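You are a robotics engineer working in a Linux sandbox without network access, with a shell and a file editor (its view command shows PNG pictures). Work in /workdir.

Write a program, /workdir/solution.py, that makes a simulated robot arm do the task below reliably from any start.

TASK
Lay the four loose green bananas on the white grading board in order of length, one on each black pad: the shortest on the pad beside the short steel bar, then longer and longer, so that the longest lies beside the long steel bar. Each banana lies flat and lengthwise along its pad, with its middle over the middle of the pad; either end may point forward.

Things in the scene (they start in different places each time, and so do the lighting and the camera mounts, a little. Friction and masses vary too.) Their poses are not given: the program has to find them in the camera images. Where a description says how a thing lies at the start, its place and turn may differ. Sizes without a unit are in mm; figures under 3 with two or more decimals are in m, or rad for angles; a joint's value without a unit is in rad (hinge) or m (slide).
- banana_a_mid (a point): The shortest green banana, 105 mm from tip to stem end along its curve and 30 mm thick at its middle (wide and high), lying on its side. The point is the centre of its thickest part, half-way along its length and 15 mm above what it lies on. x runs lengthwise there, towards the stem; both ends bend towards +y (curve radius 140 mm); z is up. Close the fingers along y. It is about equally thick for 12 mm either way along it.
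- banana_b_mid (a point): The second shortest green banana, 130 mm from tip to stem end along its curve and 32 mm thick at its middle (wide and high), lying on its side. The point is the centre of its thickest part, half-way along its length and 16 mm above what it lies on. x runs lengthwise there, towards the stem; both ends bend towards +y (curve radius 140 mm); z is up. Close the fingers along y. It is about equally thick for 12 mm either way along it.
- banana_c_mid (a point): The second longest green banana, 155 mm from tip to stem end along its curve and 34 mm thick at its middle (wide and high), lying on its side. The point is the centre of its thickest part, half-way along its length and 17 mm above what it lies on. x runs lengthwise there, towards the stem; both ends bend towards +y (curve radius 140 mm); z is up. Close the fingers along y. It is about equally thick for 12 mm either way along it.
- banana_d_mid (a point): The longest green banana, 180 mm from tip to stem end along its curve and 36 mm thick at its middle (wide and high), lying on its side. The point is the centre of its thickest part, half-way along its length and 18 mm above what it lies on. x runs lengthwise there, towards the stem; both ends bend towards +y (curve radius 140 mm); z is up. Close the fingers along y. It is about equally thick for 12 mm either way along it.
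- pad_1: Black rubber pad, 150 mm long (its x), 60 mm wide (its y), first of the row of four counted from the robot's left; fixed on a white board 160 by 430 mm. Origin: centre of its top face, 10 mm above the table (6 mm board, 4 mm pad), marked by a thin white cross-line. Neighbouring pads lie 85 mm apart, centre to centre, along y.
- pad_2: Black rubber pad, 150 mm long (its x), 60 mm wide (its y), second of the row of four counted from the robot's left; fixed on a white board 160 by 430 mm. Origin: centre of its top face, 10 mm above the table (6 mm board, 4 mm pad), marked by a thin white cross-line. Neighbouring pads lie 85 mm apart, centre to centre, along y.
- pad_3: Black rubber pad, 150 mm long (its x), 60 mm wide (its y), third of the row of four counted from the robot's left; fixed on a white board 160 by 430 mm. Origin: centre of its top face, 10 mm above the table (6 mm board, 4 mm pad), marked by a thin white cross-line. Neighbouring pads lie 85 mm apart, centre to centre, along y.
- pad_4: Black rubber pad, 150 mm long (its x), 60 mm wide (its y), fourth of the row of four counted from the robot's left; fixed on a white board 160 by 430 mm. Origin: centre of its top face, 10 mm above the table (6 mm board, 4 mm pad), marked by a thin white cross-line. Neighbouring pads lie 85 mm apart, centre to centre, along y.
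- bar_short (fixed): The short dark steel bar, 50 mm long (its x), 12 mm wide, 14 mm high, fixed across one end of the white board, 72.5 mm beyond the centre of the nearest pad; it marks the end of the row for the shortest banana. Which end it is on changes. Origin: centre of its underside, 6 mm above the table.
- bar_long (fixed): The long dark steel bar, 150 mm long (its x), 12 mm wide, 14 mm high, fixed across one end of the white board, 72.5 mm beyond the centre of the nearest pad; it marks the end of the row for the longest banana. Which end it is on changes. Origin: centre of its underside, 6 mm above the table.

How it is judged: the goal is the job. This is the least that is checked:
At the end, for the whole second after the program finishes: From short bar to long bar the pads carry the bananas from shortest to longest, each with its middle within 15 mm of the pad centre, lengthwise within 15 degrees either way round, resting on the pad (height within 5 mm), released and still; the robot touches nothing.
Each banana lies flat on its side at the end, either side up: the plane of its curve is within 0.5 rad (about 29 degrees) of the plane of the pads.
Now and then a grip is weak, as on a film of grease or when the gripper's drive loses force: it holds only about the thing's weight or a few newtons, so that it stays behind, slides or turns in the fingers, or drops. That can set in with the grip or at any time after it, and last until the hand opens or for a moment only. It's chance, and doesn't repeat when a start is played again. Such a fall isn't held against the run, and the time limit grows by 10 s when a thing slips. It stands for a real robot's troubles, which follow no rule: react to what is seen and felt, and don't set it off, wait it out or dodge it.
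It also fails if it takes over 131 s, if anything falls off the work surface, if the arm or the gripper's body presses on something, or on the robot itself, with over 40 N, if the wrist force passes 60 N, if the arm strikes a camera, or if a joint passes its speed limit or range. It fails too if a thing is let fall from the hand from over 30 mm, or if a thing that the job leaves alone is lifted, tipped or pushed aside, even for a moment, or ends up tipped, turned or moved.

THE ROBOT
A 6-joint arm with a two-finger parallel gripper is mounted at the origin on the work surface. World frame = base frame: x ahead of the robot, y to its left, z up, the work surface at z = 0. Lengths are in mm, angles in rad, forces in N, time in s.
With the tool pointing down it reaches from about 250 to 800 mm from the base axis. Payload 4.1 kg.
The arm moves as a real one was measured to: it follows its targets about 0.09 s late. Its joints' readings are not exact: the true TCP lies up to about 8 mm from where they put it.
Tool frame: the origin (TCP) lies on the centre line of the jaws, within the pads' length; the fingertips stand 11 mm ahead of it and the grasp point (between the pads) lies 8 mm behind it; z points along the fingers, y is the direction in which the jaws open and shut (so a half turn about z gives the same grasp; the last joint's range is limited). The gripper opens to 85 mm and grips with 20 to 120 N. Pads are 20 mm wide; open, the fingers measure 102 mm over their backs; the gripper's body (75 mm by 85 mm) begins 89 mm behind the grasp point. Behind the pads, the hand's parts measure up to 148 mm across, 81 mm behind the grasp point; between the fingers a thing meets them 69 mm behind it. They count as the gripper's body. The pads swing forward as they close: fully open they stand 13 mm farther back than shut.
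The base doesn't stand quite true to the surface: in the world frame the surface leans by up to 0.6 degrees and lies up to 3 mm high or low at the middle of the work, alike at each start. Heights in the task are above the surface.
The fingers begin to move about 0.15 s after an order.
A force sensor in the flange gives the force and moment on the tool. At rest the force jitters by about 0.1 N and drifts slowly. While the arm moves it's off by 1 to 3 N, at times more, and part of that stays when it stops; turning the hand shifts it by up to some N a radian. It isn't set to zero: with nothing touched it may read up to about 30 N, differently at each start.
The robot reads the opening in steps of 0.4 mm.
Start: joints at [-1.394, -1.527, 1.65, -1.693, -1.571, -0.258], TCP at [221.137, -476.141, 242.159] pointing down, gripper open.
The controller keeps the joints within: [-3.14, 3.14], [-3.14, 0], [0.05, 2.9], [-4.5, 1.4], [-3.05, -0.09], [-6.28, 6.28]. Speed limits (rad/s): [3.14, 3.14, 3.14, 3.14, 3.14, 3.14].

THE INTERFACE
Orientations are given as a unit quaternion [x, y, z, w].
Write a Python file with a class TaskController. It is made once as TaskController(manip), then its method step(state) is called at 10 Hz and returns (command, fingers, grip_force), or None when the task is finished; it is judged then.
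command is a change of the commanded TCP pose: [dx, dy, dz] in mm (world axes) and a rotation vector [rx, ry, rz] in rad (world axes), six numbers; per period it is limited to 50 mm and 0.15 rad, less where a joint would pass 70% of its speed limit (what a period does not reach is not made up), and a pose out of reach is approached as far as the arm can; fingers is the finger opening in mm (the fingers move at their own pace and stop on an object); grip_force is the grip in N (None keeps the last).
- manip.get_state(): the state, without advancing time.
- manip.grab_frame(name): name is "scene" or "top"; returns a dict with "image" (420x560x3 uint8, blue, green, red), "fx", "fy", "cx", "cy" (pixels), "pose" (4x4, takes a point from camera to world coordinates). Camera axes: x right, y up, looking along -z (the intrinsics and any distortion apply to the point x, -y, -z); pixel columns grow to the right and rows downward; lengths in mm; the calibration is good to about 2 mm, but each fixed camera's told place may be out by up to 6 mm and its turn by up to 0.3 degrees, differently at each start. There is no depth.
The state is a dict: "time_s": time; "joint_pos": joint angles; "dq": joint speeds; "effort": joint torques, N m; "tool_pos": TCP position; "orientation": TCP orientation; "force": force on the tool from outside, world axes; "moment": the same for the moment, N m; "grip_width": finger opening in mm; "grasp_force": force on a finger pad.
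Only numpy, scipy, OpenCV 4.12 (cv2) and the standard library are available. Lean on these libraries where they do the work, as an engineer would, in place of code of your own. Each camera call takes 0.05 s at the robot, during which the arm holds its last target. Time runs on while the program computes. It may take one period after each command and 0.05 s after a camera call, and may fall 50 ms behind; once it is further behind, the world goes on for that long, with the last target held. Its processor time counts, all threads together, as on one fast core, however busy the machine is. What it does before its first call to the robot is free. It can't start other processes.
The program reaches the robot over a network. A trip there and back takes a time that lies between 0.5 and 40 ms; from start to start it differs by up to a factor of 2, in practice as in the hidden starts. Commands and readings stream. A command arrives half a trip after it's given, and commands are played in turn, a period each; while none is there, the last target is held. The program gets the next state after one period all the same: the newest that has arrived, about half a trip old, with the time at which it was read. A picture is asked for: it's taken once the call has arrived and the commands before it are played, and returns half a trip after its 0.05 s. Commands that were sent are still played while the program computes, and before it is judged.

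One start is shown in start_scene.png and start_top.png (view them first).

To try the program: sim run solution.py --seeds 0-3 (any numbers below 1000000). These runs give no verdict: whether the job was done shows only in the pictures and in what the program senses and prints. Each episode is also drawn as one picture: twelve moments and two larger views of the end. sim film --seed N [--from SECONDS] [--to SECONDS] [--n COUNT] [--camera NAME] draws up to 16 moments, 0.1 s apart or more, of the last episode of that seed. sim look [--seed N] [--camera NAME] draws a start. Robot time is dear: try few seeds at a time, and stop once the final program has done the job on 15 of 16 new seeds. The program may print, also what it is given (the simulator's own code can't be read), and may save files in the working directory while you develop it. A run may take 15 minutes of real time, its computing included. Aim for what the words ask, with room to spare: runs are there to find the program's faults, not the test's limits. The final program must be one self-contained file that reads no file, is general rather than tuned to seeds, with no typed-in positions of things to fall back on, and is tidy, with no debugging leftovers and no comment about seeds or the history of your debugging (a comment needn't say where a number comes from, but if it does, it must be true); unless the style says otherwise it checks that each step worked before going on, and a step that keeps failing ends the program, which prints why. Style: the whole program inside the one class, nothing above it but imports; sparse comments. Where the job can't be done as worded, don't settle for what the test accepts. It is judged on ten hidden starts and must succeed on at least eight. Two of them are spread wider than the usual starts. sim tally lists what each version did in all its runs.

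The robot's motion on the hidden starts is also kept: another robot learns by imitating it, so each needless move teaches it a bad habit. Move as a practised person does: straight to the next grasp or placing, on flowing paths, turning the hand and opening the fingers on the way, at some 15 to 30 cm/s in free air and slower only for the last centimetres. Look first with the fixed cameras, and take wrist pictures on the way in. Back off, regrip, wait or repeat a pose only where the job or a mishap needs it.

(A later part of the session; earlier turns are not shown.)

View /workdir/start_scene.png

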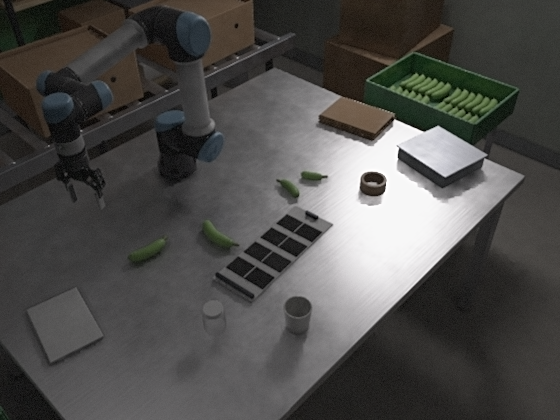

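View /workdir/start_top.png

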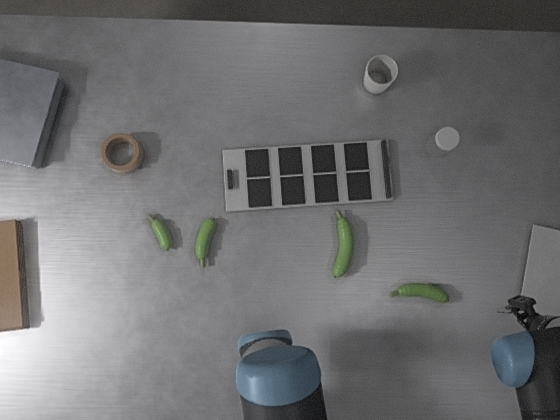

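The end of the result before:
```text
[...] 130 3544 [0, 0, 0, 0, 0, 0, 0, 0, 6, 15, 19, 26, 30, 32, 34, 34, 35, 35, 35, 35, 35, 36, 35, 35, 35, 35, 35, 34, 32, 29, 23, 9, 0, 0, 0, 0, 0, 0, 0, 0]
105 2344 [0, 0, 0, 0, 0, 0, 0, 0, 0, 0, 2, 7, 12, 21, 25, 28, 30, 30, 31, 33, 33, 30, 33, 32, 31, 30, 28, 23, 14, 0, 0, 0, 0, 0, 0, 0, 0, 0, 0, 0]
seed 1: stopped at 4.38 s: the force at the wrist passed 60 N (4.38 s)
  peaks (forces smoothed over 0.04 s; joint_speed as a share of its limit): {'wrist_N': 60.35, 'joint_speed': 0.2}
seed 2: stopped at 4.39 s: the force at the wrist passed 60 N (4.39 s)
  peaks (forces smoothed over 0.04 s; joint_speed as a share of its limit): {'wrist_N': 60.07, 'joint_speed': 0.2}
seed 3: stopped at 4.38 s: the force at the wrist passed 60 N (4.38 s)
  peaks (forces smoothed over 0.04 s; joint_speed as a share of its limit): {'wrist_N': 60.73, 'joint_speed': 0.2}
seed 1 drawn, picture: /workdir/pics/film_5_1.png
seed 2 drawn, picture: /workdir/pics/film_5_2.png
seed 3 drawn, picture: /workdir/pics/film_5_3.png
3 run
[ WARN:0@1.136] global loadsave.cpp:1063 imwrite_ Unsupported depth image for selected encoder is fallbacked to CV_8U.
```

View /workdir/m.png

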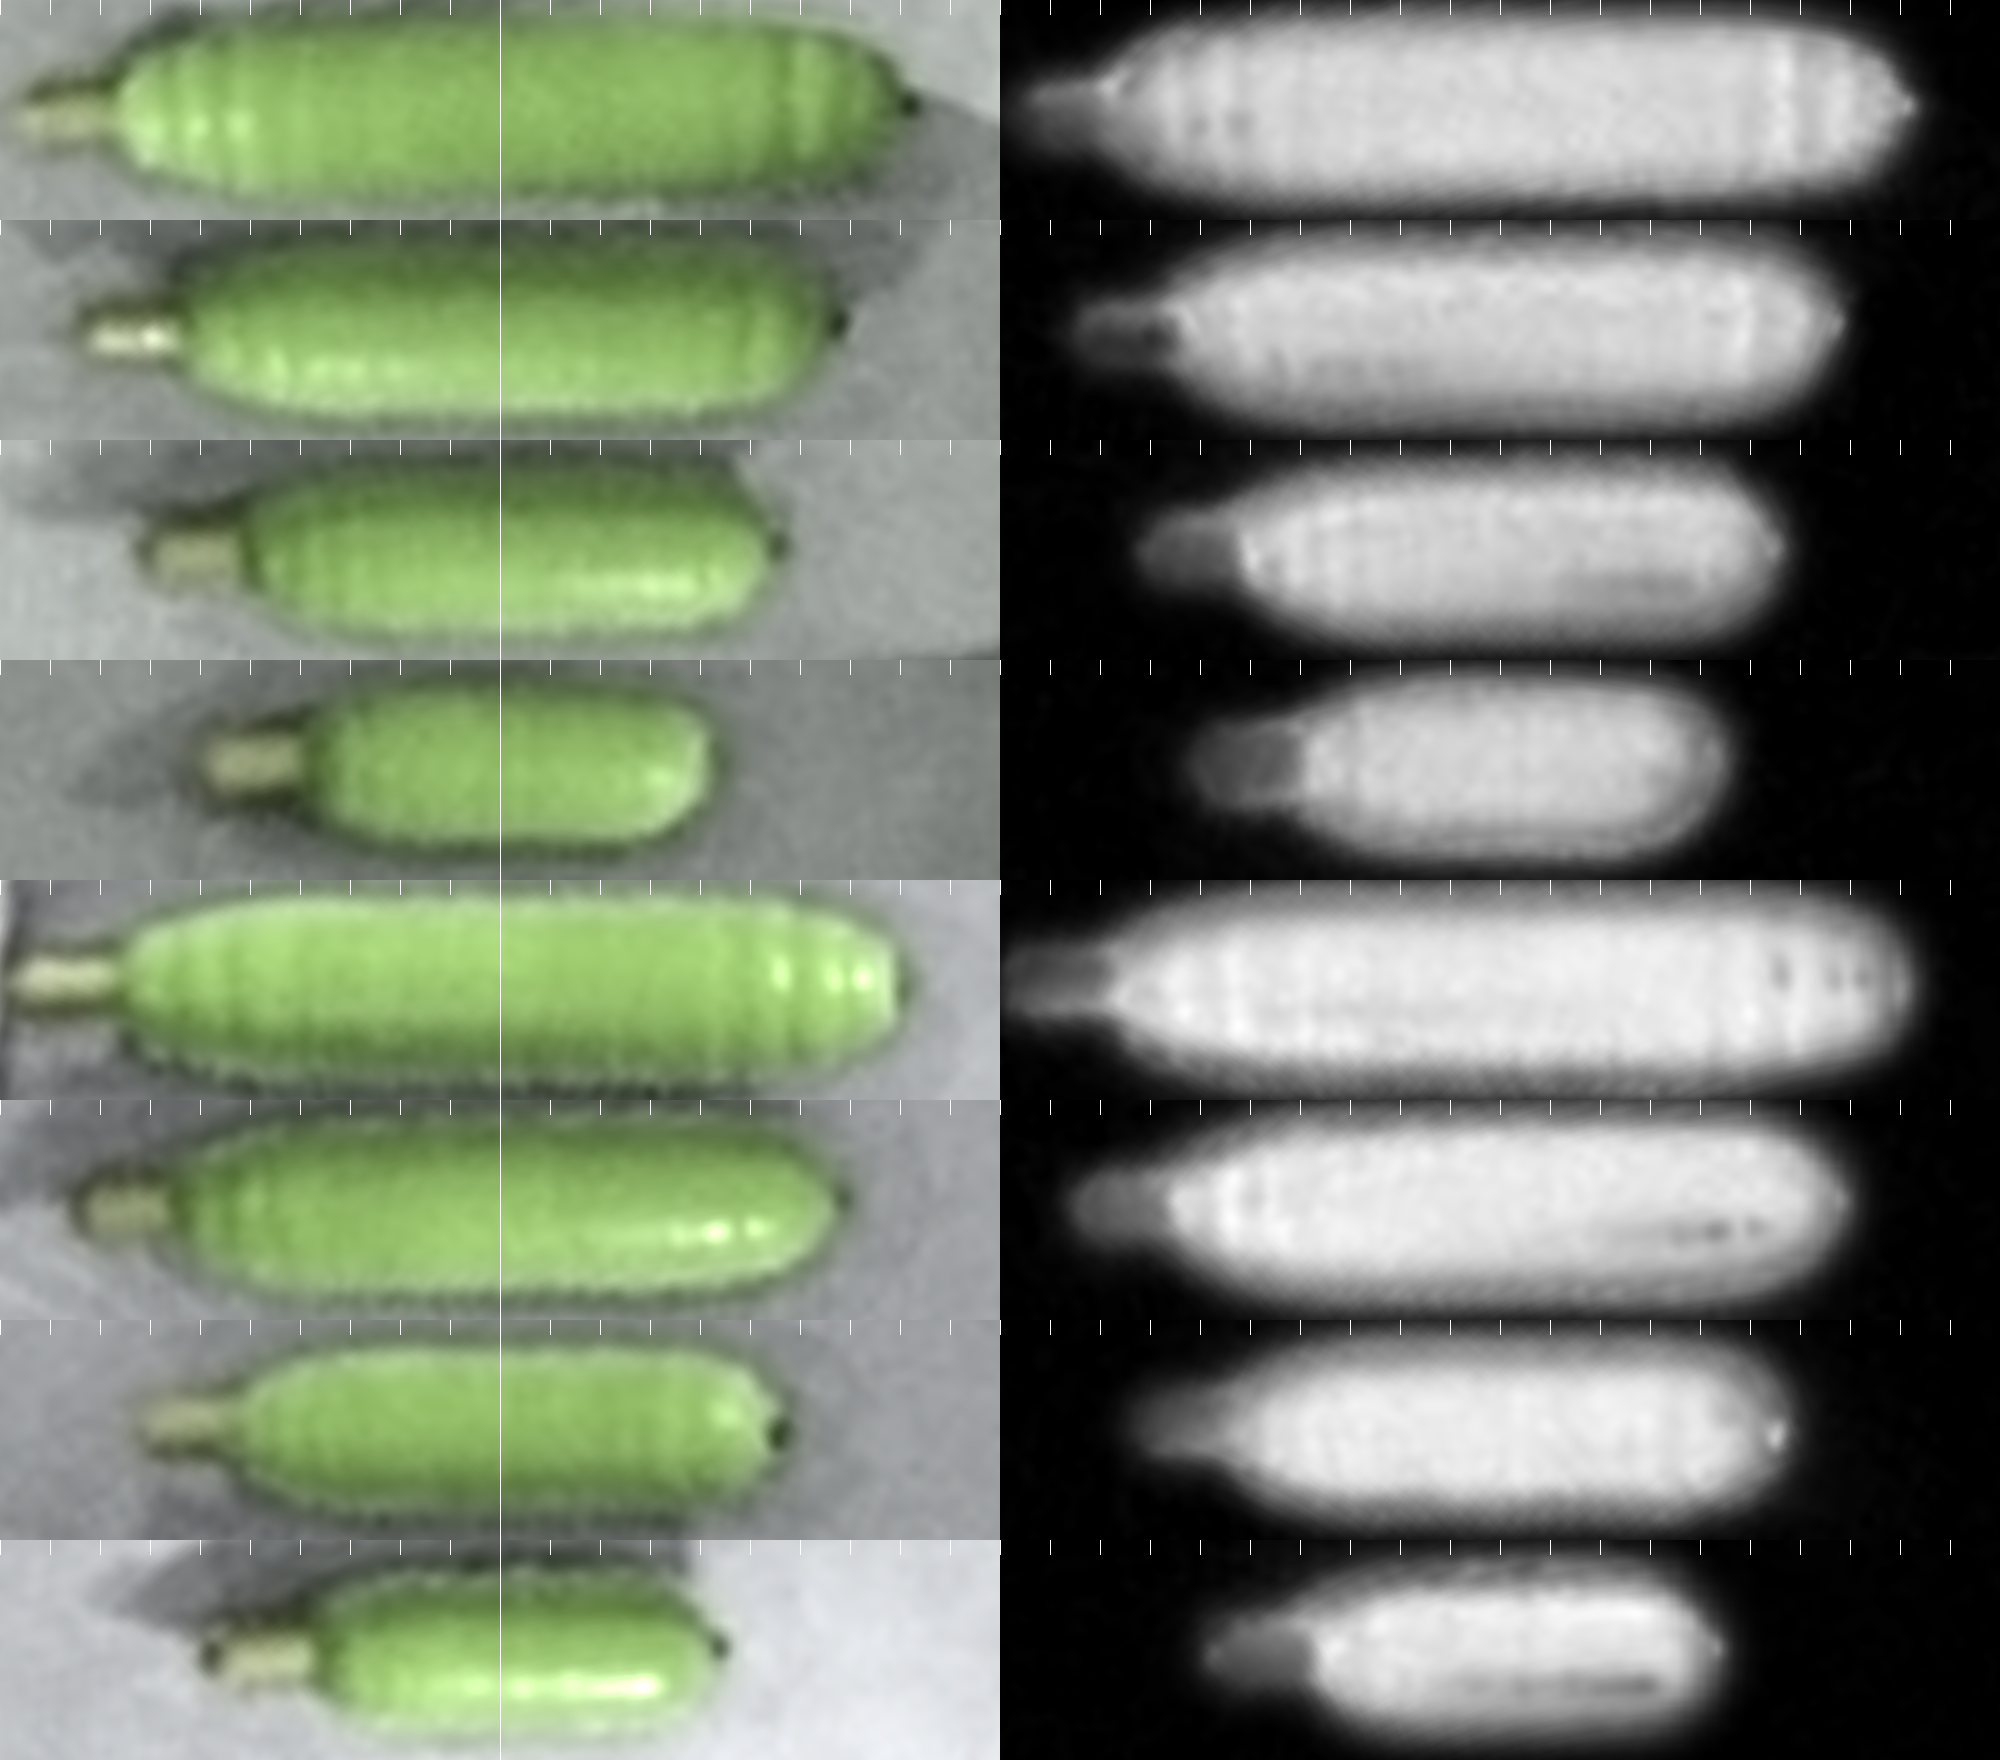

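```bash
cd /workdir; cat > probe2.py <<'E'
import numpy as np, pickle, os
from scipy.spatial.transform import Rotation as R
class TaskController:
    def __init__(s,m):
        s.m=m;s.g=s.run();s.log=[];s.fr=[]
    def step(s,st):
        s.st=st;s.log.append(st);return next(s.g,None)
    def go(s,p,w,v=300):
        p=np.array(p,float);d=p-s.p;n=int(np.linalg.norm(d)/v*15)+3;p0=s.p.copy()
        for i in range(1,n+1):
            t=i/n;q=p0+d*(3*t*t-2*t**3);yield np.r_[q-s.p,0,0,0],w,40;s.p=q
    def run(s):
        s.p=s.st['tool_pos'].copy()
        for xy in ((270,-330),(280,300),(720,200)):
            yield from s.go([*xy,90],33)
            yield from s.go([*xy,18],33)
            for i in range(4): yield np.zeros(6),33,40
            f0=s.st['force'][2];out=[]
            while s.st['force'][2]-f0<2 and s.p[2]>-8:
                s.p[2]-=.4;yield np.r_[0,0,-.4,0,0,0],33,40
                out.append((s.p[2],s.st['tool_pos'][2],s.st['force'][2]-f0))
            print(xy,s.st['grip_width'],s.st['tool_pos']-s.p,np.round(out[-6:],1).tolist(),flush=True);out=[]
            for i in range(3):
                yield np.zeros(6),33,40
                out.append((s.p[2],s.st['tool_pos'][2],s.st['force'][2]-f0))
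            print(np.round(out,1).tolist(),flush=True)
            s.fr.append((s.st,s.m.grab_frame('top'),s.m.grab_frame('scene')))
            yield from s.go([*xy,90],33)
        pickle.dump((s.log,s.fr),open('/workdir/data/p%d.pkl'%len(os.listdir('/workdir/data')),'wb'))
E
sim run probe2.py --seeds 1-2
```

```text
seed 1: ran (20.12 s)
  peaks (forces smoothed over 0.04 s; joint_speed as a share of its limit): {'wrist_N': 23.87, 'joint_speed': 0.33}
  printed:
    (270, -330) 33.11 [-0.01798915 -0.03810335  0.51017808] [[8.0, 8.3, 0.1], [7.6, 7.9, 0.4], [7.2, 7.5, 0.2], [6.8, 7.1, -0.3], [6.4, 6.7, 0.2], [6.0, 6.5, 16.0]]
    [[6.0, 6.5, 22.4], [6.0, 6.5, 21.8], [6.0, 6.5, 21.7]]
    (280, 300) 33.11 [0.05251244 0.02484708 0.40073076] [[14.8, 15.2, -0.0], [14.4, 14.7, -0.2], [14.0, 14.3, -0.4], [13.6, 13.9, 0.0], [13.2, 13.6, 0.0], [12.8, 13.2, 5.1]]
    [[12.8, 13.1, 10.7], [12.8, 13.1, 10.4], [12.8, 13.1, 10.5]]
    (720, 200) 33.11 [0.08299306 0.04064697 0.65476803] [[15.2, 15.5, -0.2], [14.8, 15.1, -0.4], [14.4, 14.7, -0.5], [14.0, 14.3, 0.1], [13.6, 14.0, 1.8], [13.2, 13.9, 5.5]]
    [[13.2, 13.8, 6.8], [13.2, 13.9, 6.6], [13.2, 13.8, 6.6]]
seed 2: stopped at 16.19 s: the force at the wrist passed 60 N (16.19 s)
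  peaks (forces smoothed over 0.04 s; joint_speed as a share of its limit): {'wrist_N': 67.47, 'joint_speed': 0.33}
  printed:
    (270, -330) 33.11 [-0.01147693 -0.07585791  0.54025011] [[8.0, 8.4, 0.6], [7.6, 8.0, 0.3], [7.2, 7.6, 0.1], [6.8, 7.2, 0.1], [6.4, 6.8, -0.1], [6.0, 6.5, 14.5]]
    [[6.0, 6.5, 22.2], [6.0, 6.5, 21.5], [6.0, 6.5, 21.4]]
    (280, 300) 33.11 [0.03645667 0.01951251 0.42130947] [[14.8, 15.2, -0.1], [14.4, 14.8, 0.4], [14.0, 14.4, 0.5], [13.6, 14.0, 0.6], [13.2, 13.6, 0.2], [12.8, 13.2, 4.3]]
    [[12.8, 13.1, 11.0], [12.8, 13.1, 10.7], [12.8, 13.1, 10.4]]
seed 1 drawn, picture: /workdir/pics/film_7_1.png
seed 2 drawn, picture: /workdir/pics/film_7_2.png
2 run
```

```bash
cd /workdir; cat > solution.py <<'E'
from itertools import permutations

import cv2
import numpy as np
from scipy.optimize import least_squares
from scipy.spatial.distance import cdist
from scipy.spatial.transform import Rotation
from scipy.special import expit


class TaskController:
    """Lays four bananas on the grading board in order of length.

    Poses are [x, y, z, yaw, pitch, roll] in the table frame: x and y as the top camera
    sees them, z above the surface. The hand points down when its pitch and roll are zero.
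    """

    LENGTH = (105.0, 130.0, 155.0, 180.0)
    RADIUS = (15.0, 16.0, 17.0, 18.0)
    CURVE = 140.0
    BALANCE = -6.0  # the stem is light, so the weight lies this far from the middle
    PAD_TOP = 10.0
    PAD_ROW = (-127.5, -42.5, 42.5, 127.5)
    BAR_ROW = 200.0
    SURFACE = (0.0042, 0.0106, -1.0)  # z = a x + b y + c as the arm reads it, measured by touch
    TIP = 10.0  # fingertips below the TCP when shut on a banana
    LINKS = ((0, 162.5, 90), (-425, 0, 0), (-392.2, 0, 0), (0, 133.3, 90), (0, 99.7, -90), (0, 99.6, 0))
    PERIOD = 0.1
    SPEED = 200.0
    TURN_RATE = 0.9
    CREEP = 8.0
    TRAVEL_Z = 120.0
    CLEAR_Z = 68.0
    HOVER = 25.0
    GRIP = 25.0
    MISFIT = 0.12
    TRIES = 5

    def __init__(self, manip):
        cv2.setNumThreads(1)
        self.manip = manip
        self.shapes = [self.banana_shape(k) for k in range(4)]
        self.bananas = {}
        self.cameras = {}
        self.offset = np.zeros(2)  # arm frame minus table frame
        self.offset_cov = np.eye(2) * 7.0 ** 2
        self.job = self.run()

    def step(self, state):
        self.state = state
        try:
            return next(self.job, None)
        except RuntimeError as reason:
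            print(f"Stopped: {reason}")
            return None

    # The job

    def run(self):
        self.sent_pos = np.array(self.state["tool_pos"], float)
        self.sent_turn = Rotation.from_quat(self.state["orientation"])
        self.hand = self.sensed_hand(self.state)
        self.opening = 85.0
        views = self.look()
        self.find_board(views)
        if not self.survey(views, range(4)):
            yield from self.find_bananas(range(4))
        self.free_spots = [pose.copy() for pose in self.bananas.values()]
        tries = [0] * 4
        while True:
            todo = [k for k in range(4) if not self.in_place(k, tries[k])]
            if not todo:
                yield from self.withdraw()
                yield from self.find_bananas(range(4))
                if all(self.in_place(k, tries[k]) for k in range(4)):
                    print("Done: all four bananas are seen on their pads.")
                    return
                continue
            k = self.choose(todo)
            tries[k] += 1
            if tries[k] > self.TRIES:
                yield from self.withdraw()
                raise RuntimeError(f"the {self.LENGTH[k]:.0f} mm banana is not in place after {self.TRIES} tries")
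            trouble = (yield from self.pick(k)) or (yield from self.place(k))
            if trouble:
                print(f"The {self.LENGTH[k]:.0f} mm banana {trouble}; looking for it.")
            yield from self.find_bananas([k])

    def pick(self, k):
        others = [j for j in self.bananas if j != k]
        grasp, opening, spare = self.plan_grasp(k, others)
        grasp[3] = self.nearest_yaw(grasp, grasp[3])
        if spare > 0:
            touched = yield from self.travel(grasp, opening, self.meets_force(10.0))
        else:
            yield from self.travel(grasp + [0, 0, 36, 0, 0, 0], opening)
            touched = yield from self.creep(grasp[2], 5.0)
        if touched:
            yield from self.withdraw()
            return "could not be reached"
        yield from self.fingers(0.0)
        if abs(self.state["grip_width"] - 2 * self.RADIUS[k]) > 12:
            yield from self.fingers(opening)
            yield from self.withdraw()
            return "was not gripped"
        self.grasp = grasp
        self.held = np.linalg.inv(self.matrix(grasp)) @ self.matrix(self.bananas[k])
        return None

    def place(self, k):
        spot = self.destination(k)
        goal = self.hand_for(k, spot)
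        hover = goal + [0, 0, self.HOVER, 0, 0, 0]
        if (yield from self.travel(hover, 0.0, self.hand_empty)):
            return "slipped out"
        yield self.command(self.hand)
        doubt = self.inspect_grip(k)
        goal = self.hand_for(k, spot)
        if (yield from self.glide(goal + [0, 0, doubt, 0, 0, 0], self.meets_force(8.0))) is False:
            yield from self.creep(goal[2] - doubt - 2.0, 2.5)
        if self.hand_empty():
            return "slipped out"
        self.bananas[k] = self.vector(self.matrix(self.hand) @ self.held)
        yield from self.fingers(2 * self.RADIUS[k] + 18)
        return None

    def inspect_grip(self, k):
        """Measures how the banana lies in the hand; returns the doubt about its height."""
        views = self.look()
        hand = self.matrix(views[0]["hand"])
        expected = self.vector(hand @ self.held)
        spread = [10, 10, 2, 0.1, 0.1, 0.2]
        pose, misfit, seen = self.fit(k, expected, views, spread)
        if misfit > self.MISFIT or seen < 0.3:
            return 15.0
        change = pose - expected
        if np.linalg.norm(change[:2]) < 25:
            self.learn_offset(change[:2], self.grasp[3], self.hand[3])
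        hand = self.matrix(views[0]["hand"] := None)
        return 4.0
E
echo
```

```bash
cd /workdir; cat > solution.py <<'E'
from itertools import permutations, product

import cv2
import numpy as np
from scipy.optimize import least_squares
from scipy.spatial.distance import cdist
from scipy.spatial.transform import Rotation
from scipy.special import expit


class TaskController:
    """Lays four bananas on the grading board in order of length.

    Poses are [x, y, z, yaw, pitch, roll] in the table frame: x and y as the top camera
    sees them, z above the surface. The hand points down when its pitch and roll are zero.
    """

    LENGTH = (105.0, 130.0, 155.0, 180.0)
    RADIUS = (15.0, 16.0, 17.0, 18.0)
    CURVE = 140.0
    BALANCE = -6.0  # the stem is light, so the weight lies off the middle
    PAD_ROW = (-127.5, -42.5, 42.5, 127.5)
    PAD_TOP = 10.0
    BAR_ROW = 200.0
    SURFACE = (0.0042, 0.0106, -1.0)  # z = a x + b y + c as the arm reads it, measured by touch
    TIP = 10.0  # fingertips below the TCP when shut on a banana
    LINKS = ((0, 162.5, 90), (-425, 0, 0), (-392.2, 0, 0), (0, 133.3, 90), (0, 99.7, -90), (0, 99.6, 0))
    PERIOD = 0.1
    SPEED = 200.0
    TURN_RATE = 0.9
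    CREEP = 10.0
    TRAVEL_Z = 120.0
    CLEAR_Z = 70.0
    HOVER = 25.0
    GRIP = 25.0
    FLAT = (20, 20, 0.2, 0.5, 0.005, 0.01)  # how far a fit may stray in each coordinate
    FREE = (20, 20, 8.0, 0.5, 0.3, 0.4)
    MISFIT = 0.12
    TRIES = 5

    def __init__(self, manip):
        cv2.setNumThreads(1)
        self.manip = manip
        self.shapes = [self.banana_shape(k) for k in range(4)]
        self.bananas = {}
        self.cameras = {}
        self.offset = np.zeros(2)  # arm frame minus table frame
        self.offset_cov = np.eye(2) * 7.0 ** 2
        self.job = self.run()

    def step(self, state):
        self.state = state
        try:
            return next(self.job, None)
        except RuntimeError as reason:
            print(f"Stopped: {reason}")
            return None

    # The job

    def run(self):
        self.sent_pos = np.array(self.state["tool_pos"], float)
        self.sent_turn = Rotation.from_quat(self.state["orientation"])
        self.hand = self.sensed_hand(self.state)
        self.opening = 85.0
        self.find_scene()
        self.free_spots = [np.r_[pose[:2], 0.0, pose[3]] for pose in self.bananas.values()]
        tries = [0] * 4
        while True:
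            todo = [k for k in range(4) if not self.in_place(k, tries[k])]
            if not todo:
                yield from self.withdraw()
                yield from self.find_bananas(range(4))
                if all(self.in_place(k, tries[k]) for k in range(4)):
                    print("Done: all four bananas are seen on their pads.")
                    return
                continue
            k = self.choose(todo)
            tries[k] += 1
            if tries[k] > self.TRIES:
                yield from self.withdraw()
                raise RuntimeError(f"the {self.LENGTH[k]:.0f} mm banana is not in place after {self.TRIES} tries")
            trouble = (yield from self.pick(k)) or (yield from self.place(k))
            if trouble:
                print(f"The {self.LENGTH[k]:.0f} mm banana {trouble}; looking for it.")
                yield from self.withdraw(2 * self.RADIUS[k] + 28)
            yield from self.find_bananas([k])

    def pick(self, k):
        grasp, opening, spare = self.plan_grasp(k, self.bananas)
        grasp[3] = self.turns(grasp, grasp[3])[0]
        if spare > 0:
            touched = yield from self.travel(grasp, opening, self.force_guard(12.0))
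        else:
            yield from self.travel(grasp + [0, 0, 30, 0, 0, 0], opening)
            touched = yield from self.creep(grasp[2], 4.0)
        if touched:
            return "could not be reached"
        yield from self.close()
        if abs(self.state["grip_width"] - 2 * self.RADIUS[k]) > 10:
            yield from self.open(opening)
            return "was not gripped"
        self.grasp_yaw = grasp[3]
        self.held = np.linalg.inv(self.matrix(grasp)) @ self.matrix(self.bananas[k])
        return None

    def place(self, k):
        spot = self.destination(k)
        hover = self.hand_over(k, spot) + [0, 0, self.HOVER, 0, 0, 0]
        if (yield from self.travel(hover, 0.0, self.hand_empty)):
            return "slipped out"
        yield self.command(self.hand)
        doubt = self.inspect_grip(k)
        goal = self.hand_over(k, spot)
        if not (yield from self.glide(goal + [0, 0, doubt, 0, 0, 0], self.force_guard(8.0))):
            yield from self.creep(goal[2] - doubt + 3.0, 2.5)
        if self.hand_empty():
            return "slipped out"
        self.bananas[k] = self.laid_flat(k, self.vector(self.matrix(self.hand) @ self.held))
        yield from self.open(2 * self.RADIUS[k] + 18)
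        return None

    def inspect_grip(self, k):
        """Measures how the banana lies in the hand; returns the doubt about its height."""
        views = self.look()
        hand = self.sensed_hand(self.manip.get_state())
        expected = self.vector(self.matrix(hand) @ self.held)
        pose, misfit, seen = self.fit(k, expected, views, self.FLAT)
        doubt = 3.0
        if misfit > self.MISFIT / 2:
            starts = (expected + [0, 0, 0, 0, pitch, 0] for pitch in (0.0, -0.5, 0.5))
            turned = min((self.fit(k, start, views, self.FREE) for start in starts), key=lambda fit: fit[1])
            if turned[1] < 0.7 * misfit:
                (pose, misfit, seen), doubt = turned, 10.0
        if misfit > self.MISFIT or seen < 0.3:
            return 15.0
        if doubt == 3.0:
            hand[:2] -= self.learn_offset(pose[:2] - expected[:2])
        self.held = np.linalg.inv(self.matrix(hand)) @ self.matrix(pose)
        return doubt

    def learn_offset(self, surprise):
        """Kalman update of the arm's offset; its part along the banana at the grasp is carried along."""
        then, now = (np.array([np.cos(yaw), np.sin(yaw)]) for yaw in (self.grasp_yaw, self.hand[3]))
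        model = np.outer(now, then) - np.eye(2)
        weight = np.linalg.inv(model @ self.offset_cov @ model.T + np.eye(2) * 2.5 ** 2)
        if surprise @ weight @ surprise > 14:
            return np.zeros(2)
        gain = self.offset_cov @ model.T @ weight
        change = gain @ surprise
        self.offset += change
        self.hand[:2] -= change
        self.offset_cov = (np.eye(2) - gain @ model) @ self.offset_cov + np.eye(2) * 2.0 ** 2
        return change

    def in_place(self, k, tries):
        pose, pad = self.bananas[k], self.pads[k]
        axes = self.matrix(pose)[:3, :3]
        return (np.linalg.norm(pose[:2] - pad[:2]) < (8.0 if tries < 3 else 11.0)
                and abs(np.sin(pose[3] - pad[3])) < 0.16
                and abs(pose[2] - self.RADIUS[k] - self.PAD_TOP) < 4.0 and abs(axes[2, 2]) > 0.95)

    # Planning

    def choose(self, todo):
        """The first banana of the shortest round that leaves the fingers and the pads room."""
        highest = max(todo, key=lambda k: self.bananas[k][2] - self.RADIUS[k])
        if self.bananas[highest][2] - self.RADIUS[highest] > self.PAD_TOP + 4:
            return highest
        effort = {k: 40 * max(0.0, 4 - self.plan_grasp(k, self.bananas)[2])
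                  + 1000 * self.blocked(k, self.laid_flat(k, np.r_[self.pads[k], 0, 0])) for k in todo}

        def cost(order):
            stops = [self.hand[:2]] + [p[:2] for k in order for p in (self.bananas[k], self.pads[k])]
            return effort[order[0]] + np.linalg.norm(np.diff(stops, axis=0), axis=1).sum()

        return min(permutations(todo), key=cost)[0]

    def plan_grasp(self, k, bananas):
        """Hand pose, opening and the room to spare for the best grasp across banana k."""
        pose, radius = bananas[k], self.RADIUS[k]
        others = np.vstack([self.spheres(j, bananas[j]) for j in bananas if j != k])
        reach = self.LENGTH[k] / 2 - 35
        plans = []
        for along in self.BALANCE + np.array([0, -0.25, 0.25, -0.5, 0.5, -0.75, 0.75, -1, 1]) * reach:
            behind, centre, ahead = self.carry(pose, self.arc(along + np.array([-1.0, 0.0, 1.0])))
            yaw = np.arctan2(*(ahead - behind)[1::-1])
            axes = self.matrix([0, 0, 0, yaw, 0, 0])[:2, :2]
            needed = 2 * np.sqrt(axes[:, 1] @ self.offset_cov @ axes[:, 1])
            near = np.abs((others[:, :2] - centre[:2]) @ axes)
            for gap in (6.0, 9.0, 12.0, 15.0, 18.0, 22.0):
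                size = np.array([10.0, radius + gap + 10.0])
                footprint = np.array(list(product((-1, 0, 1), np.linspace(-1, 1, 13)))) * size
                tips = max(centre[2] - radius + 6, self.ground(centre[:2] + footprint @ axes.T).max() + 3)
                room = np.linalg.norm(np.maximum(near - size, 0), axis=1) - others[:, 3]
                spare = min(gap, room[others[:, 2] + others[:, 3] > tips - 3].min(initial=gap)) - needed
                score = (min(spare, 7) - 0.2 * abs(along - self.BALANCE) - 0.05 * gap
                         - 3 * max(0.0, tips + 6 - centre[2]))
                plans.append((score, np.r_[centre[:2], tips + self.TIP, yaw, 0, 0], 2 * (radius + gap), spare))
        return max(plans, key=lambda plan: plan[0])[1:]

    def destination(self, k):
        """The banana's pad with the least turn or, while that is taken, a free spot on the table."""
        for spot in [self.pads[k]] + sorted(self.free_spots, key=lambda s: np.linalg.norm(s[:2] - self.hand[:2])):
            for yaw in self.turns(spot, spot[3])[:2]:
                turned = np.r_[spot[:3], yaw]
                if not self.blocked(k, self.vector(self.matrix(self.hand_over(k, turned)) @ self.held)):
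                    return turned
        raise RuntimeError("there is no free place to lay the banana")

    def blocked(self, k, pose):
        own = np.vstack([self.spheres(k, pose), np.r_[pose[:3], self.RADIUS[k] + 20]])
        others = np.vstack([self.spheres(j, p) for j, p in self.bananas.items() if j != k])
        return (cdist(own[:, :2], others[:, :2]) - own[:, 3:] - others[:, 3]).min() < 2.0

    def hand_over(self, k, spot):
        """The hand pose that sets the held banana level on the spot [x, y, z, yaw]."""
        axis = self.held[:3, 0] * np.sign(self.held[0, 0])
        pitch = np.clip(np.arctan2(axis[2], axis[0]), -0.6, 0.6)
        hand = np.array([0, 0, 0, spot[3] - np.arcsin(axis[1]), pitch if abs(pitch) > 0.05 else 0.0, 0])
        pose = self.vector(self.matrix(hand) @ self.held)
        spheres = self.spheres(k, pose)
        hand[:3] = spot[:3] - np.r_[pose[:2], min((spheres[:, 2] - spheres[:, 3]).min(), -self.TIP - 1)]
        return hand

    def turns(self, place, yaw):
        """The hand yaws half a turn apart that the last joint allows there, nearest first."""
        yaws = yaw + np.pi * np.arange(-4, 5)
        yaws = yaws[np.abs(yaws - np.arctan2(place[1], place[0])) < 5.3]
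        return sorted(yaws, key=lambda option: abs(option - self.hand[3]))

    # Motion

    def command(self, hand):
        self.hand = np.array(hand, float)
        pos = np.r_[hand[:2] + self.offset, hand[2] + np.dot(self.SURFACE, [hand[0], hand[1], 1])]
        turn = Rotation.from_euler("ZYX", hand[3:] + [0, 0, np.pi])
        change = np.r_[pos - self.sent_pos, (turn * self.sent_turn.inv()).as_rotvec()]
        self.sent_pos, self.sent_turn = pos, turn
        return change, self.opening, self.GRIP

    def sensed_hand(self, state):
        x, y, z = state["tool_pos"]
        turn = Rotation.from_quat(state["orientation"]) * Rotation.from_euler("X", np.pi)
        return np.r_[[x, y] - self.offset, z - np.dot(self.SURFACE, [x, y, 1]), turn.as_euler("ZYX")]

    def travel(self, goal, opening, stop=None):
        """Rises, crosses and comes down in one overlapping movement; True if `stop` ended it."""
        start = self.hand
        across = (goal - start) * [1, 1, 0, 1, 1, 1]
        sweep = np.linalg.norm(across[:2]) + 90 * abs(across[3])
        top = max(goal[2], min(self.TRAVEL_Z, max(start[2], goal[2] + 15) + 1.5 * sweep))
        rise, fall = top - start[2], top - goal[2]
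        cross_time = max(np.linalg.norm([*across[:2], min(rise, 0)]) / self.SPEED + 0.1,
                         np.linalg.norm(across[3:]) / self.TURN_RATE + 0.1, 0.4)
        rise_time = rise / self.SPEED + 0.2 if rise > 0 else cross_time
        fall_time = fall / self.SPEED + 0.4 if fall > 0 else self.PERIOD
        cross_from = rise_time * np.clip((self.CLEAR_Z - start[2]) / max(rise, 1.0), 0, 0.6)
        lead = fall_time * 0.75 * np.clip((top - self.CLEAR_Z) / max(fall, 1.0), 0.2, 0.6)
        fall_from = max(cross_from + cross_time - lead, 0.8 * rise_time)
        times = self.ticks(max(fall_from + fall_time, cross_from + cross_time))
        path = start + np.outer(self.ease((times - cross_from) / cross_time), across)
        path[:, 2] += rise * self.ease(times / rise_time) - fall * self.land((times - fall_from) / fall_time)
        openings = np.where(times < cross_from, self.opening, opening)
        return (yield from self.follow(path, openings, stop))

    def glide(self, goal, stop=None):
        change = goal - self.hand
        duration = max(np.linalg.norm(change[:3]) / self.SPEED, np.linalg.norm(change[3:]) / self.TURN_RATE) + 0.3
        phase = self.ticks(duration) / duration
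        path = self.hand + np.outer(self.land(phase), change)
        path[:, 2] = self.hand[2] + self.ease(phase) * change[2]
        return (yield from self.follow(path, [self.opening] * len(path), stop))

    def creep(self, floor, force):
        """Goes down slowly to the floor height; True if it met something first."""
        heights = np.maximum(self.hand[2] - self.CREEP * self.ticks((self.hand[2] - floor) / self.CREEP), floor)
        path = np.tile(self.hand, (len(heights), 1))
        path[:, 2] = heights
        return (yield from self.follow(path, [self.opening] * len(path), self.force_guard(force)))

    def follow(self, path, openings, stop):
        stride = np.zeros(6)
        for pose, opening in zip(path, openings):
            if stop and stop():
                if stop == self.hand_empty:
                    for share in (0.6, 0.25):
                        yield self.command(self.hand + share * stride)
                else:
                    yield self.command(np.r_[self.hand[:2], self.sensed_hand(self.state)[2] + 0.3, self.hand[3:]])
                return True
            stride = pose - self.hand
            self.opening = float(opening)
            yield self.command(pose)
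        return False

    def withdraw(self, opening=None):
        self.opening = opening or self.opening
        if self.hand[2] < self.TRAVEL_Z - 20:
            yield from self.glide(np.r_[self.hand[:2], self.TRAVEL_Z, self.hand[3], 0, 0])
        yield self.command(self.hand)

    def close(self):
        before, self.opening = self.state["grip_width"], 0.0
        for _ in range(25):
            last = self.state["grip_width"]
            yield self.command(self.hand)
            if last < before - 2 and abs(self.state["grip_width"] - last) < 1.0:
                return

    def open(self, opening):
        self.opening = opening
        for _ in range(25):
            yield self.command(self.hand)
            if self.state["grip_width"] > opening - 5:
                return
        raise RuntimeError("the fingers do not open")

    def force_guard(self, limit):
        rest = self.state["force"][2]
        return lambda: self.state["force"][2] - rest > limit and self.state["tool_pos"][2] < self.CLEAR_Z + 20

    def hand_empty(self):
        return self.state["grip_width"] < 6.0

    def ticks(self, duration):
        return self.PERIOD * np.arange(1, np.ceil(duration / self.PERIOD) + 1)

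    @staticmethod
    def ease(phase):
        t = np.clip(phase, 0, 1)
        return t * t * (3 - 2 * t)

    @staticmethod
    def land(phase):
        t = np.clip(phase, 0, 1)
        return t * t * (6 - 8 * t + 3 * t * t)

    # Geometry

    @staticmethod
    def matrix(pose):
        result = np.eye(4)
        result[:3, :3] = Rotation.from_euler("ZYX", pose[3:]).as_matrix()
        result[:3, 3] = pose[:3]
        return result

    @staticmethod
    def vector(matrix):
        return np.r_[matrix[:3, 3], Rotation.from_matrix(matrix[:3, :3]).as_euler("ZYX")]

    def carry(self, pose, points):
        return points @ self.matrix(pose)[:3, :3].T + pose[:3]

    def arc(self, along):
        angle = along / self.CURVE
        return self.CURVE * np.c_[np.sin(angle), 1 - np.cos(angle), 0 * angle]

    def banana_shape(self, k):
        """A chain of spheres [x, y, z, radius] from the tip; the last four make the stem."""
        half, radius = self.LENGTH[k] / 2, self.RADIUS[k]
        body = np.linspace(14 - half, half - 29, int(half / 3.5))
        taper = np.interp(body, [14 - half, 25 - half, 40 - half, half - 55, half - 40, half - 29],
                          [0.72, 0.9, 1.0, 1.0, 0.85, 0.58])
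        return np.c_[self.arc(np.r_[body, half - [20, 15, 10, 5] * np.ones(4)]), np.r_[radius * taper, [5.0] * 4]]

    def spheres(self, k, pose):
        return np.c_[self.carry(pose, self.shapes[k][:, :3]), self.shapes[k][:, 3]]

    def laid_flat(self, k, pose):
        support = self.ground(self.spheres(k, pose)[:-4, :2])
        support = np.minimum(support, self.PAD_TOP)
        height = min(support[:len(support) // 2].max(), support[len(support) // 2:].max())
        return np.r_[pose[:2], height + self.RADIUS[k], pose[3], 0, np.pi * (np.cos(pose[5]) < 0)]

    def ground(self, points):
        """Height of the table, board, pad or bar under each point."""
        x, y = ((points - self.board[:2]) @ self.matrix(self.board)[:2, :2]).T
        on_pad = (np.abs(x) < 75) & (np.abs(y[:, None] - self.PAD_ROW).min(axis=1) < 30)
        on_bar = (np.abs(np.abs(y) - self.BAR_ROW) < 10) & (np.abs(x) < np.where(y * self.long_end > 0, 79, 29))
        return np.select([on_bar, on_pad, (np.abs(x) < 80) & (np.abs(y) < 215)], [20.0, self.PAD_TOP, 6.0], 0.0)

    # Seeing

    def look(self):
        views = [self.manip.grab_frame(name) | {"name": name} for name in ("top", "scene")]
        state = self.manip.get_state()
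        for view in views:
            view["pose"] = self.cameras.get(view["name"], np.array(view["pose"]))
            blue, green, red = cv2.split(view["image"].astype(np.float32))
            tint = (2 * green - red - blue) / (green + 20)
            view["green"] = np.clip((tint - np.median(tint[120:330:6, 100:460:6]) - 0.05) / 0.45, 0, 1)
            view["hidden"] = self.arm_mask(view, state)
        return views

    @staticmethod
    def project(view, points):
        """Pixel positions of points, and the pixels per mm there."""
        local = (points - view["pose"][:3, 3]) @ view["pose"][:3, :3]
        scale = view["fx"] / -local[:, 2]
        return np.c_[view["cx"] + scale * local[:, 0], view["cy"] + view["fy"] * local[:, 1] / local[:, 2]], scale

    def arm_mask(self, view, state):
        frames = [self.matrix([0, 0, 0, np.pi, 0, 0])]
        for angle, (length, height, twist) in zip(state["joint_pos"], self.LINKS):
            frames.append(frames[-1] @ self.matrix([0, 0, height, angle, 0, 0])
                          @ self.matrix([length, 0, 0, 0, 0, np.radians(twist)]))
        base, shoulder, elbow, wrist1, wrist2, wrist3, flange = (frame[:3, 3] for frame in frames)
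        side, up = frames[1][:3, 2], frames[4][:3, 2]
        rods = [(base, shoulder, 80), (shoulder + 138 * side, elbow + 138 * side, 70),
                (elbow - 20 * side, elbow + 160 * side, 70), (elbow, wrist1, 55), (wrist1 - 25 * side, wrist2, 55),
                (wrist2 - 30 * up, wrist3, 55), (wrist3 - 30 * frames[5][:3, 2], flange, 55)]
        tool = Rotation.from_quat(state["orientation"])
        spread = state["grip_width"] / 2
        chain = [(0, -190, 55), (0, -115, 48), (spread / 2 + 42, -80, 28), (spread + 18, -40, 22), (spread + 5, 0, 18)]
        for sign in (-1, 1):
            points = state["tool_pos"] + tool.apply([(0, sign * y, z) for y, z, _ in chain])
            rods += [(points[i], points[i + 1], chain[i + 1][2]) for i in range(4)]
        mask = np.zeros(view["image"].shape[:2], np.uint8)
        for first, second, radius in rods:
            ends, scale = self.project(view, np.array([first, second]) - np.r_[self.offset, 0])
            cv2.line(mask, *map(tuple, ends.round().astype(int).tolist()), 1, int(2 * radius * scale.max()))
        return mask > 0

    def rectify(self, view, image, pose, half, pitch):
        """The image resampled on the pose's plane, rows along its x and columns along its y."""
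        corners = np.array([(-1, -1), (-1, 1), (1, 1), (1, -1)]) * half
        pixels, _ = self.project(view, self.carry(pose, np.c_[corners, np.zeros(4)]))
        warp = cv2.getPerspectiveTransform(np.float32(pixels), np.float32((corners + half)[:, ::-1] / pitch))
        size = (int(2 * half[1] / pitch) + 1, int(2 * half[0] / pitch) + 1)
        return cv2.warpPerspective(image, warp, size, borderMode=cv2.BORDER_REPLICATE)

    def match_board(self, view, guesses, half):
        """The board's pose and the corners of its row of pads, found near one of the guesses."""
        x, y = np.mgrid[-76:77:2, -176:177:2]
        inside = np.minimum(30 - np.abs(y[..., None] - self.PAD_ROW).min(axis=2), np.abs(np.abs(x) - 38.25) * -1 + 36.75)
        pattern = np.float32(expit(-inside / 1.3))
        grey = cv2.cvtColor(view["image"], cv2.COLOR_BGR2GRAY).astype(np.float32)
        matches = []
        for guess in guesses:
            scores = cv2.matchTemplate(self.rectify(view, grey, guess, half, 4), pattern[::2, ::2], cv2.TM_CCOEFF_NORMED)
            _, score, _, (column, row) = cv2.minMaxLoc(scores)
            centre = self.carry(guess, np.array([4 * row + 76 - half[0], 4 * column + 176 - half[1], 0]))
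            matches.append((score, np.r_[centre, guess[3:]]))
        score, pose = max(matches, key=lambda match: match[0])
        if score < 0.5:
            raise RuntimeError(f"the board is not seen by the {view['name']} camera")
        _, warp = cv2.findTransformECC(pattern, self.rectify(view, grey, pose, (96, 196), 2),
                                       np.float32([[1, 0, 10], [0, 1, 10]]), cv2.MOTION_AFFINE,
                                       (cv2.TERM_CRITERIA_COUNT, 20, 0), None, 3)
        corners = np.array([(13, 0, 1), (13, 76, 1), (163, 76, 1), (163, 0, 1)]) @ warp.T
        corners = self.carry(pose, np.c_[2 * corners[:, ::-1] - (96, 196), np.zeros(4)])
        row = corners[2] + corners[3] - corners[0] - corners[1]
        return np.r_[corners.mean(axis=0), np.arctan2(-row[0], row[1]), 0, 0], corners

    def find_scene(self):
        """Finds board and bananas from the top, then aligns the scene camera with them."""
        top, scene = self.look()
        guesses = [np.array([550, 0, self.PAD_TOP, yaw, 0, 0]) for yaw in np.radians(np.arange(-90, 90, 5))]
        self.board, corners = self.match_board(top, guesses, (340, 460))
        ends = [self.rectify(top, top["image"], np.r_[self.carry(self.board, np.array([x, y, 8])), self.board[3:]],
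                             (14, 2), 2).mean() for y in (-self.BAR_ROW, self.BAR_ROW) for x in (-52, 52)]
        self.long_end = 1 if sum(ends[2:]) < sum(ends[:2]) else -1
        self.pads = [np.r_[self.carry(self.board, np.array([0, self.long_end * y, 0])), self.board[3]]
                     for y in self.PAD_ROW]
        if not self.search(range(4), [top]):
            raise RuntimeError("the four bananas are not all seen")
        points = list(corners)
        pixels = list(self.project(scene, self.match_board(scene, [self.board], (140, 240))[1])[0])
        told = scene["pose"]
        self.align(scene, told, points, pixels)
        for k, pose in self.bananas.items():
            found, misfit, seen = self.fit(k, pose, [scene], self.FLAT)
            if misfit < self.MISFIT and seen > 0.8:
                points.append(pose[:3])
                pixels.append(self.project(scene, found[None, :3])[0][0])
        self.align(scene, told, points, pixels)

    def align(self, view, told, points, pixels):
        spread = np.array([15, 15, 15, 0.015, 0.015, 0.015])

        def residual(change):
            moved = view | {"pose": told @ self.matrix(change * spread)}
            return np.r_[(self.project(moved, np.array(points))[0] - pixels).ravel() / 0.4, change]

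        change = least_squares(residual, np.zeros(6), method="lm").x
        view["pose"] = self.cameras[view["name"]] = told @ self.matrix(change * spread)

    def find_bananas(self, wanted):
        """Brings the bananas' poses up to date, swinging the arm aside only if it hides one."""
        if self.survey(wanted):
            return
        if self.hand[2] < self.CLEAR_Z:
            yield from self.withdraw()
            if self.survey(wanted):
                return
        bearing = np.arctan2(self.hand[1], self.hand[0])
        first = np.copysign(max(abs(bearing) + 0.5, 0.9), bearing)
        for angle in (first, -np.copysign(1.1, bearing)):
            aside = np.array([450 * np.cos(angle), 450 * np.sin(angle), 200, self.hand[3] + angle - bearing, 0, 0])
            bearing = angle
            yield from self.travel(aside, self.opening)
            yield self.command(self.hand)
            if self.survey(wanted):
                return
        raise RuntimeError("a banana cannot be found")

    def survey(self, wanted):
        """Checks every banana where it was last known; True if all are accounted for."""
        views = self.look()
        lost, sure = [], True
        for k in range(4):
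            if k in self.bananas:
                pose = self.bananas[k]
                if k not in wanted and self.fit(k, pose, views, None)[1] < 1.5 * self.MISFIT:
                    continue
                pose, misfit, seen = self.fit(k, pose, views, self.FLAT)
                if misfit < self.MISFIT:
                    if seen > 0.4:
                        self.bananas[k] = pose
                    sure &= seen > 0.4 or k not in wanted
                    continue
            lost.append(k)
        for k in lost:
            self.bananas.pop(k, None)
        return self.search(lost, views) and sure

    def search(self, lost, views):
        """Fits the lost bananas, longest first, to green that no known banana explains."""
        top = views[0]
        half, pitch = np.array([420, 720]), 4
        origin = np.array([480, 0, 18, 0, 0, 0])
        for k in sorted(lost, reverse=True):
            green = self.rectify(top, top["green"], origin, half, pitch)
            for j, pose in self.bananas.items():
                for x, y, _, radius in self.spheres(j, pose):
                    centre = ((np.array([x, y]) - origin[:2] + half) / pitch).round().astype(int)
                    cv2.circle(green, tuple(centre[::-1].tolist()), int(radius / pitch) + 1, 0, -1)
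            depth = cv2.distanceTransform(np.uint8(green > 0.5), cv2.DIST_L2, 3) * pitch
            cells = np.argwhere(depth > 11)
            cells = cells[np.linalg.norm(cells * pitch - half + origin[:2], axis=1) < 830]
            if not len(cells):
                return False
            fits = []
            for roll in (0.0, np.pi):
                poses = [np.array([0, 0, 0, yaw, 0, roll]) for yaw in np.radians(np.arange(0, 360, 12))]
                spines = np.array([self.carry(pose, self.shapes[k][:-4, :3])[:, :2] for pose in poses])
                at = np.clip(cells[:, None, None] + (spines / pitch).round().astype(int), 0, np.array(depth.shape) - 1)
                scores = np.minimum(depth[at[..., 0], at[..., 1]], self.shapes[k][:-4, 3]).sum(axis=2)
                cell, turn = np.unravel_index(scores.argmax(), scores.shape)
                start = self.laid_flat(k, poses[turn] + np.r_[cells[cell] * pitch - half + origin[:2], 0, 0, 0, 0])
                pose = self.fit(k, start, [top], self.FLAT)[0]
                fits.append(self.fit(k, self.laid_flat(k, pose), [top], self.FLAT))
            pose, misfit, seen = min(fits, key=lambda fit: fit[1])
            if len(views) > 1 and seen > 0.8:
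                tilted = min((self.fit(k, fit[0], views, self.FREE) for fit in fits), key=lambda fit: fit[1])
                if tilted[1] < 0.7 * self.fit(k, pose, views, self.FLAT)[1]:
                    pose, misfit, _ = tilted
                    pose[2] = max(pose[2], self.RADIUS[k])
            if misfit > self.MISFIT or seen < 0.8:
                return False
            self.bananas[k] = pose
        return True

    def cover(self, view, k, pose, pixels, margin=0.0):
        """How green banana k would make each of the pixels."""
        spheres = self.spheres(k, pose)
        centres, scale = self.project(view, spheres[:, :3])
        outside = cdist(centres, pixels) - ((spheres[:, 3] + margin) * scale)[:, None]
        return np.maximum(expit(-outside[:-4].min(axis=0) / 0.55), 0.35 * expit(-outside[-4:].min(axis=0) / 0.55))

    def fit(self, k, start, views, spread):
        """Fits banana k's outline to the views; returns its pose, the misfit and the share in sight."""
        patches = []
        for view in views:
            centres, scale = self.project(view, self.spheres(k, start)[:, :3])
            area = np.zeros(view["green"].shape, np.uint8)
            cv2.polylines(area, [np.int32(centres.round())], False, 1, int(84 * scale.mean()))
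            rows, columns = np.nonzero(area)
            pixels = np.c_[columns, rows].astype(float)
            taken = np.zeros(len(pixels))
            for j, pose in self.bananas.items():
                if j != k and np.linalg.norm(pose[:2] - start[:2]) < 230:
                    taken = np.maximum(taken, self.cover(view, j, pose, pixels, 3.0))
            green = view["green"][rows, columns]
            use = (taken < 0.2) & (~view["hidden"][rows, columns] | (green > 0.7))
            patches.append((view, pixels[use], green[use], self.cover(view, k, start, pixels).sum() + 1e-6))

        def residual(change):
            pose = start + change * spread
            return np.concatenate([self.cover(view, k, pose, pixels) - green
                                   for view, pixels, green, _ in patches] + [change])

        pose = start
        if spread is not None:
            change = least_squares(residual, np.zeros(6), x_scale="jac", ftol=3e-3, max_nfev=15).x
            pose = start + change * spread
        covers = [self.cover(view, k, pose, pixels) for view, pixels, _, _ in patches]
        error = sum(((cover - patch[2]) ** 2).sum() for cover, patch in zip(covers, patches))
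        seen = max(cover.sum() / patch[3] for cover, patch in zip(covers, patches))
        return pose, error / (sum(cover.sum() for cover in covers) + 50), seen
E
cat > off.py <<'E'
import pickle,numpy as np,time,cv2,sys
from solution import TaskController as T
np.set_printoptions(precision=2,suppress=True,linewidth=170)
class M:
    def __init__(s,d):s.d=d
    def grab_frame(s,n):return dict(s.d[n])
    def get_state(s):return s.d['st']
class D(T):
    def fit(s,k,st,v,sp):
        t=time.process_time();r=super().fit(k,st,v,sp);print(k,[x['name'] for x in v],r[0],'%.3f %.2f'%r[1:],'%.0fms'%(1e3*(time.process_time()-t)));return r
for f in sys.argv[1:]:
    d=pickle.load(open(f,'rb'));c=D(M(d));t=time.process_time();print(c.step(d['st']),time.process_time()-t,c.board,c.long_end)
    print(c.survey(range(4)))
    for k in range(4):print(c.plan_grasp(k,c.bananas))
E
OMP_NUM_THREADS=1 python3 off.py data/f0.pkl data/f1.pkl
```

```text
3 ['top'] [381.04 208.39  18.     0.35   0.    -0.  ] 0.008 1.00 55ms
3 ['top'] [381.02 208.38  18.     0.35   0.     0.  ] 0.008 1.00 14ms
3 ['top'] [363.73 203.28  18.     3.36   0.     3.14] 0.014 1.00 30ms
3 ['top'] [363.72 203.27  18.     3.36   0.     3.14] 0.014 1.00 12ms
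2 ['top'] [ 425.67 -119.08   17.      1.69   -0.     -0.  ] 0.020 1.00 33ms
2 ['top'] [ 425.65 -119.08   17.      1.69   -0.     -0.  ] 0.020 1.00 11ms
2 ['top'] [ 426.7  -136.86   17.      4.71    0.      3.14] 0.026 1.00 40ms
2 ['top'] [ 426.68 -136.86   17.      4.71    0.      3.14] 0.026 1.00 11ms
1 ['top'] [421.2   53.03  16.     2.44   0.     0.  ] 0.024 1.00 30ms
1 ['top'] [421.22  53.01  16.     2.44   0.     0.  ] 0.024 1.00 11ms
1 ['top'] [433.87  40.78  16.     5.45  -0.     3.14] 0.033 1.00 27ms
1 ['top'] [433.84  40.79  16.     5.45  -0.     3.14] 0.033 1.00 11ms
0 ['top'] [ 488.27 -372.92   15.      3.18    0.      0.  ] 0.075 1.00 18ms
0 ['top'] [ 488.23 -372.96   15.      3.18    0.      0.  ] 0.075 1.00 9ms
0 ['top'] [ 488.12 -375.61   15.      3.13    0.      3.14] 0.105 1.00 12ms
0 ['top'] [ 488.12 -375.54   15.      3.12    0.      3.14] 0.105 1.00 9ms
3 ['scene'] [383.66 210.02  18.     0.35   0.     0.  ] 0.081 1.00 20ms
2 ['scene'] [ 426.68 -116.8    17.      1.69   -0.      0.  ] 0.062 1.00 19ms
1 ['scene'] [422.49  55.63  16.     2.42  -0.    -0.  ] 0.048 1.00 17ms
0 ['scene'] [ 488.33 -372.49   15.      3.2     0.      0.  ] 0.034 1.00 13ms
(array([ 2.75,  1.04, -1.26, -0.  , -0.  ,  0.01]), 74.0, 25.0) 0.662884952 [582.62 -53.46  10.     0.13   0.     0.  ] 1
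0 ['top', 'scene'] [ 488.34 -373.05   15.      3.19    0.      0.  ] 0.064 1.00 15ms
1 ['top', 'scene'] [421.28  53.2   16.01   2.44  -0.    -0.  ] 0.035 1.00 22ms
2 ['top', 'scene'] [ 425.7  -118.88   17.      1.69   -0.      0.  ] 0.038 1.00 21ms
3 ['top', 'scene'] [381.16 208.42  18.     0.35   0.     0.  ] 0.034 1.00 24ms
True
(array([ 494.34, -372.91,   16.  ,   -3.14,    0.  ,    0.  ]), 74.0, np.float64(8.000000000000002))
(array([425.77,  49.22,  16.01,   2.39,   0.  ,   0.  ]), 76.0, np.float64(7.999999999999998))
(array([ 426.3 , -124.85,   16.  ,    1.65,    0.  ,    0.  ]), 78.0, np.float64(8.000000000000002))
(array([375.48, 206.47,  16.  ,   0.31,   0.  ,   0.  ]), 80.0, np.float64(7.999999999999998))
3 ['top'] [467.67  69.67  18.     5.41  -0.     0.  ] 0.016 1.00 37ms
3 ['top'] [467.65  69.69  18.     5.41  -0.     0.  ] 0.016 1.00 12ms
3 ['top'] [457.05  84.27  18.     2.14   0.     3.14] 0.022 1.00 39ms
3 ['top'] [457.07  84.23  18.     2.14   0.     3.14] 0.022 1.00 12ms
2 ['top'] [ 374.53 -223.82   17.      3.63    0.      0.  ] 0.026 1.00 36ms
2 ['top'] [ 374.5  -223.85   17.      3.63    0.      0.  ] 0.026 1.00 11ms
2 ['top'] [ 390.34 -216.58   17.      0.37    0.      3.14] 0.035 1.00 29ms
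2 ['top'] [ 390.48 -216.55   17.      0.37    0.      3.14] 0.035 1.00 11ms
1 ['top'] [ 562.22 -336.57   16.      5.56   -0.     -0.  ] 0.043 1.00 27ms
1 ['top'] [ 562.25 -336.59   16.      5.56   -0.     -0.  ] 0.043 1.00 9ms
1 ['top'] [ 550.39 -324.83   16.      2.31    0.      3.14] 0.053 1.00 22ms
1 ['top'] [ 550.35 -324.84   16.      2.31    0.      3.14] 0.053 1.00 9ms
0 ['top'] [396.36 342.39  15.     3.47   0.     0.  ] 0.044 1.00 24ms
0 ['top'] [396.41 342.42  15.     3.47   0.     0.  ] 0.044 1.00 8ms
0 ['top'] [412.88 346.87  15.     0.2   -0.     3.14] 0.058 1.00 22ms
0 ['top'] [412.95 346.92  15.     0.2   -0.     3.14] 0.058 1.00 8ms
3 ['scene'] [468.35  71.64  18.     5.41  -0.    -0.  ] 0.042 1.00 16ms
2 ['scene'] [ 377.53 -224.25   17.      3.62    0.      0.  ] 0.080 1.00 18ms
1 ['scene'] [ 561.01 -333.03   16.      5.57   -0.     -0.  ] 0.046 0.99 19ms
0 ['scene'] [398.59 342.32  15.     3.43   0.     0.  ] 0.043 0.99 10ms
(array([ 1.37,  2.21, -1.07, -0.  , -0.  , -0.01]), 78.0, 25.0) 0.6139818749999999 [625.26  -0.08  10.    -0.13   0.     0.  ] 1
0 ['top', 'scene'] [396.48 342.47  15.     3.47   0.     0.  ] 0.048 1.00 14ms
1 ['top', 'scene'] [ 561.89 -336.02   16.02    5.56   -0.      0.  ] 0.049 1.00 22ms
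2 ['top', 'scene'] [ 374.71 -224.04   16.97    3.63    0.     -0.  ] 0.051 1.00 29ms
3 ['top', 'scene'] [467.64  69.91  18.01   5.41  -0.     0.  ] 0.025 1.00 28ms
True
(array([402.2 , 344.28,  16.  ,  -2.86,   0.  ,   0.  ]), 74.0, np.float64(8.0))
(array([ 557.46, -331.97,   16.02,   -0.76,    0.  ,    0.  ]), 76.0, np.float64(7.999999999999998))
(array([ 380.05, -221.32,   15.97,   -2.69,    0.  ,    0.  ]), 78.0, np.float64(7.999999999999998))
(array([463.9 ,  74.6 ,  16.01,  -0.92,   0.  ,   0.  ]), 80.0, np.float64(7.999999999999998))
```

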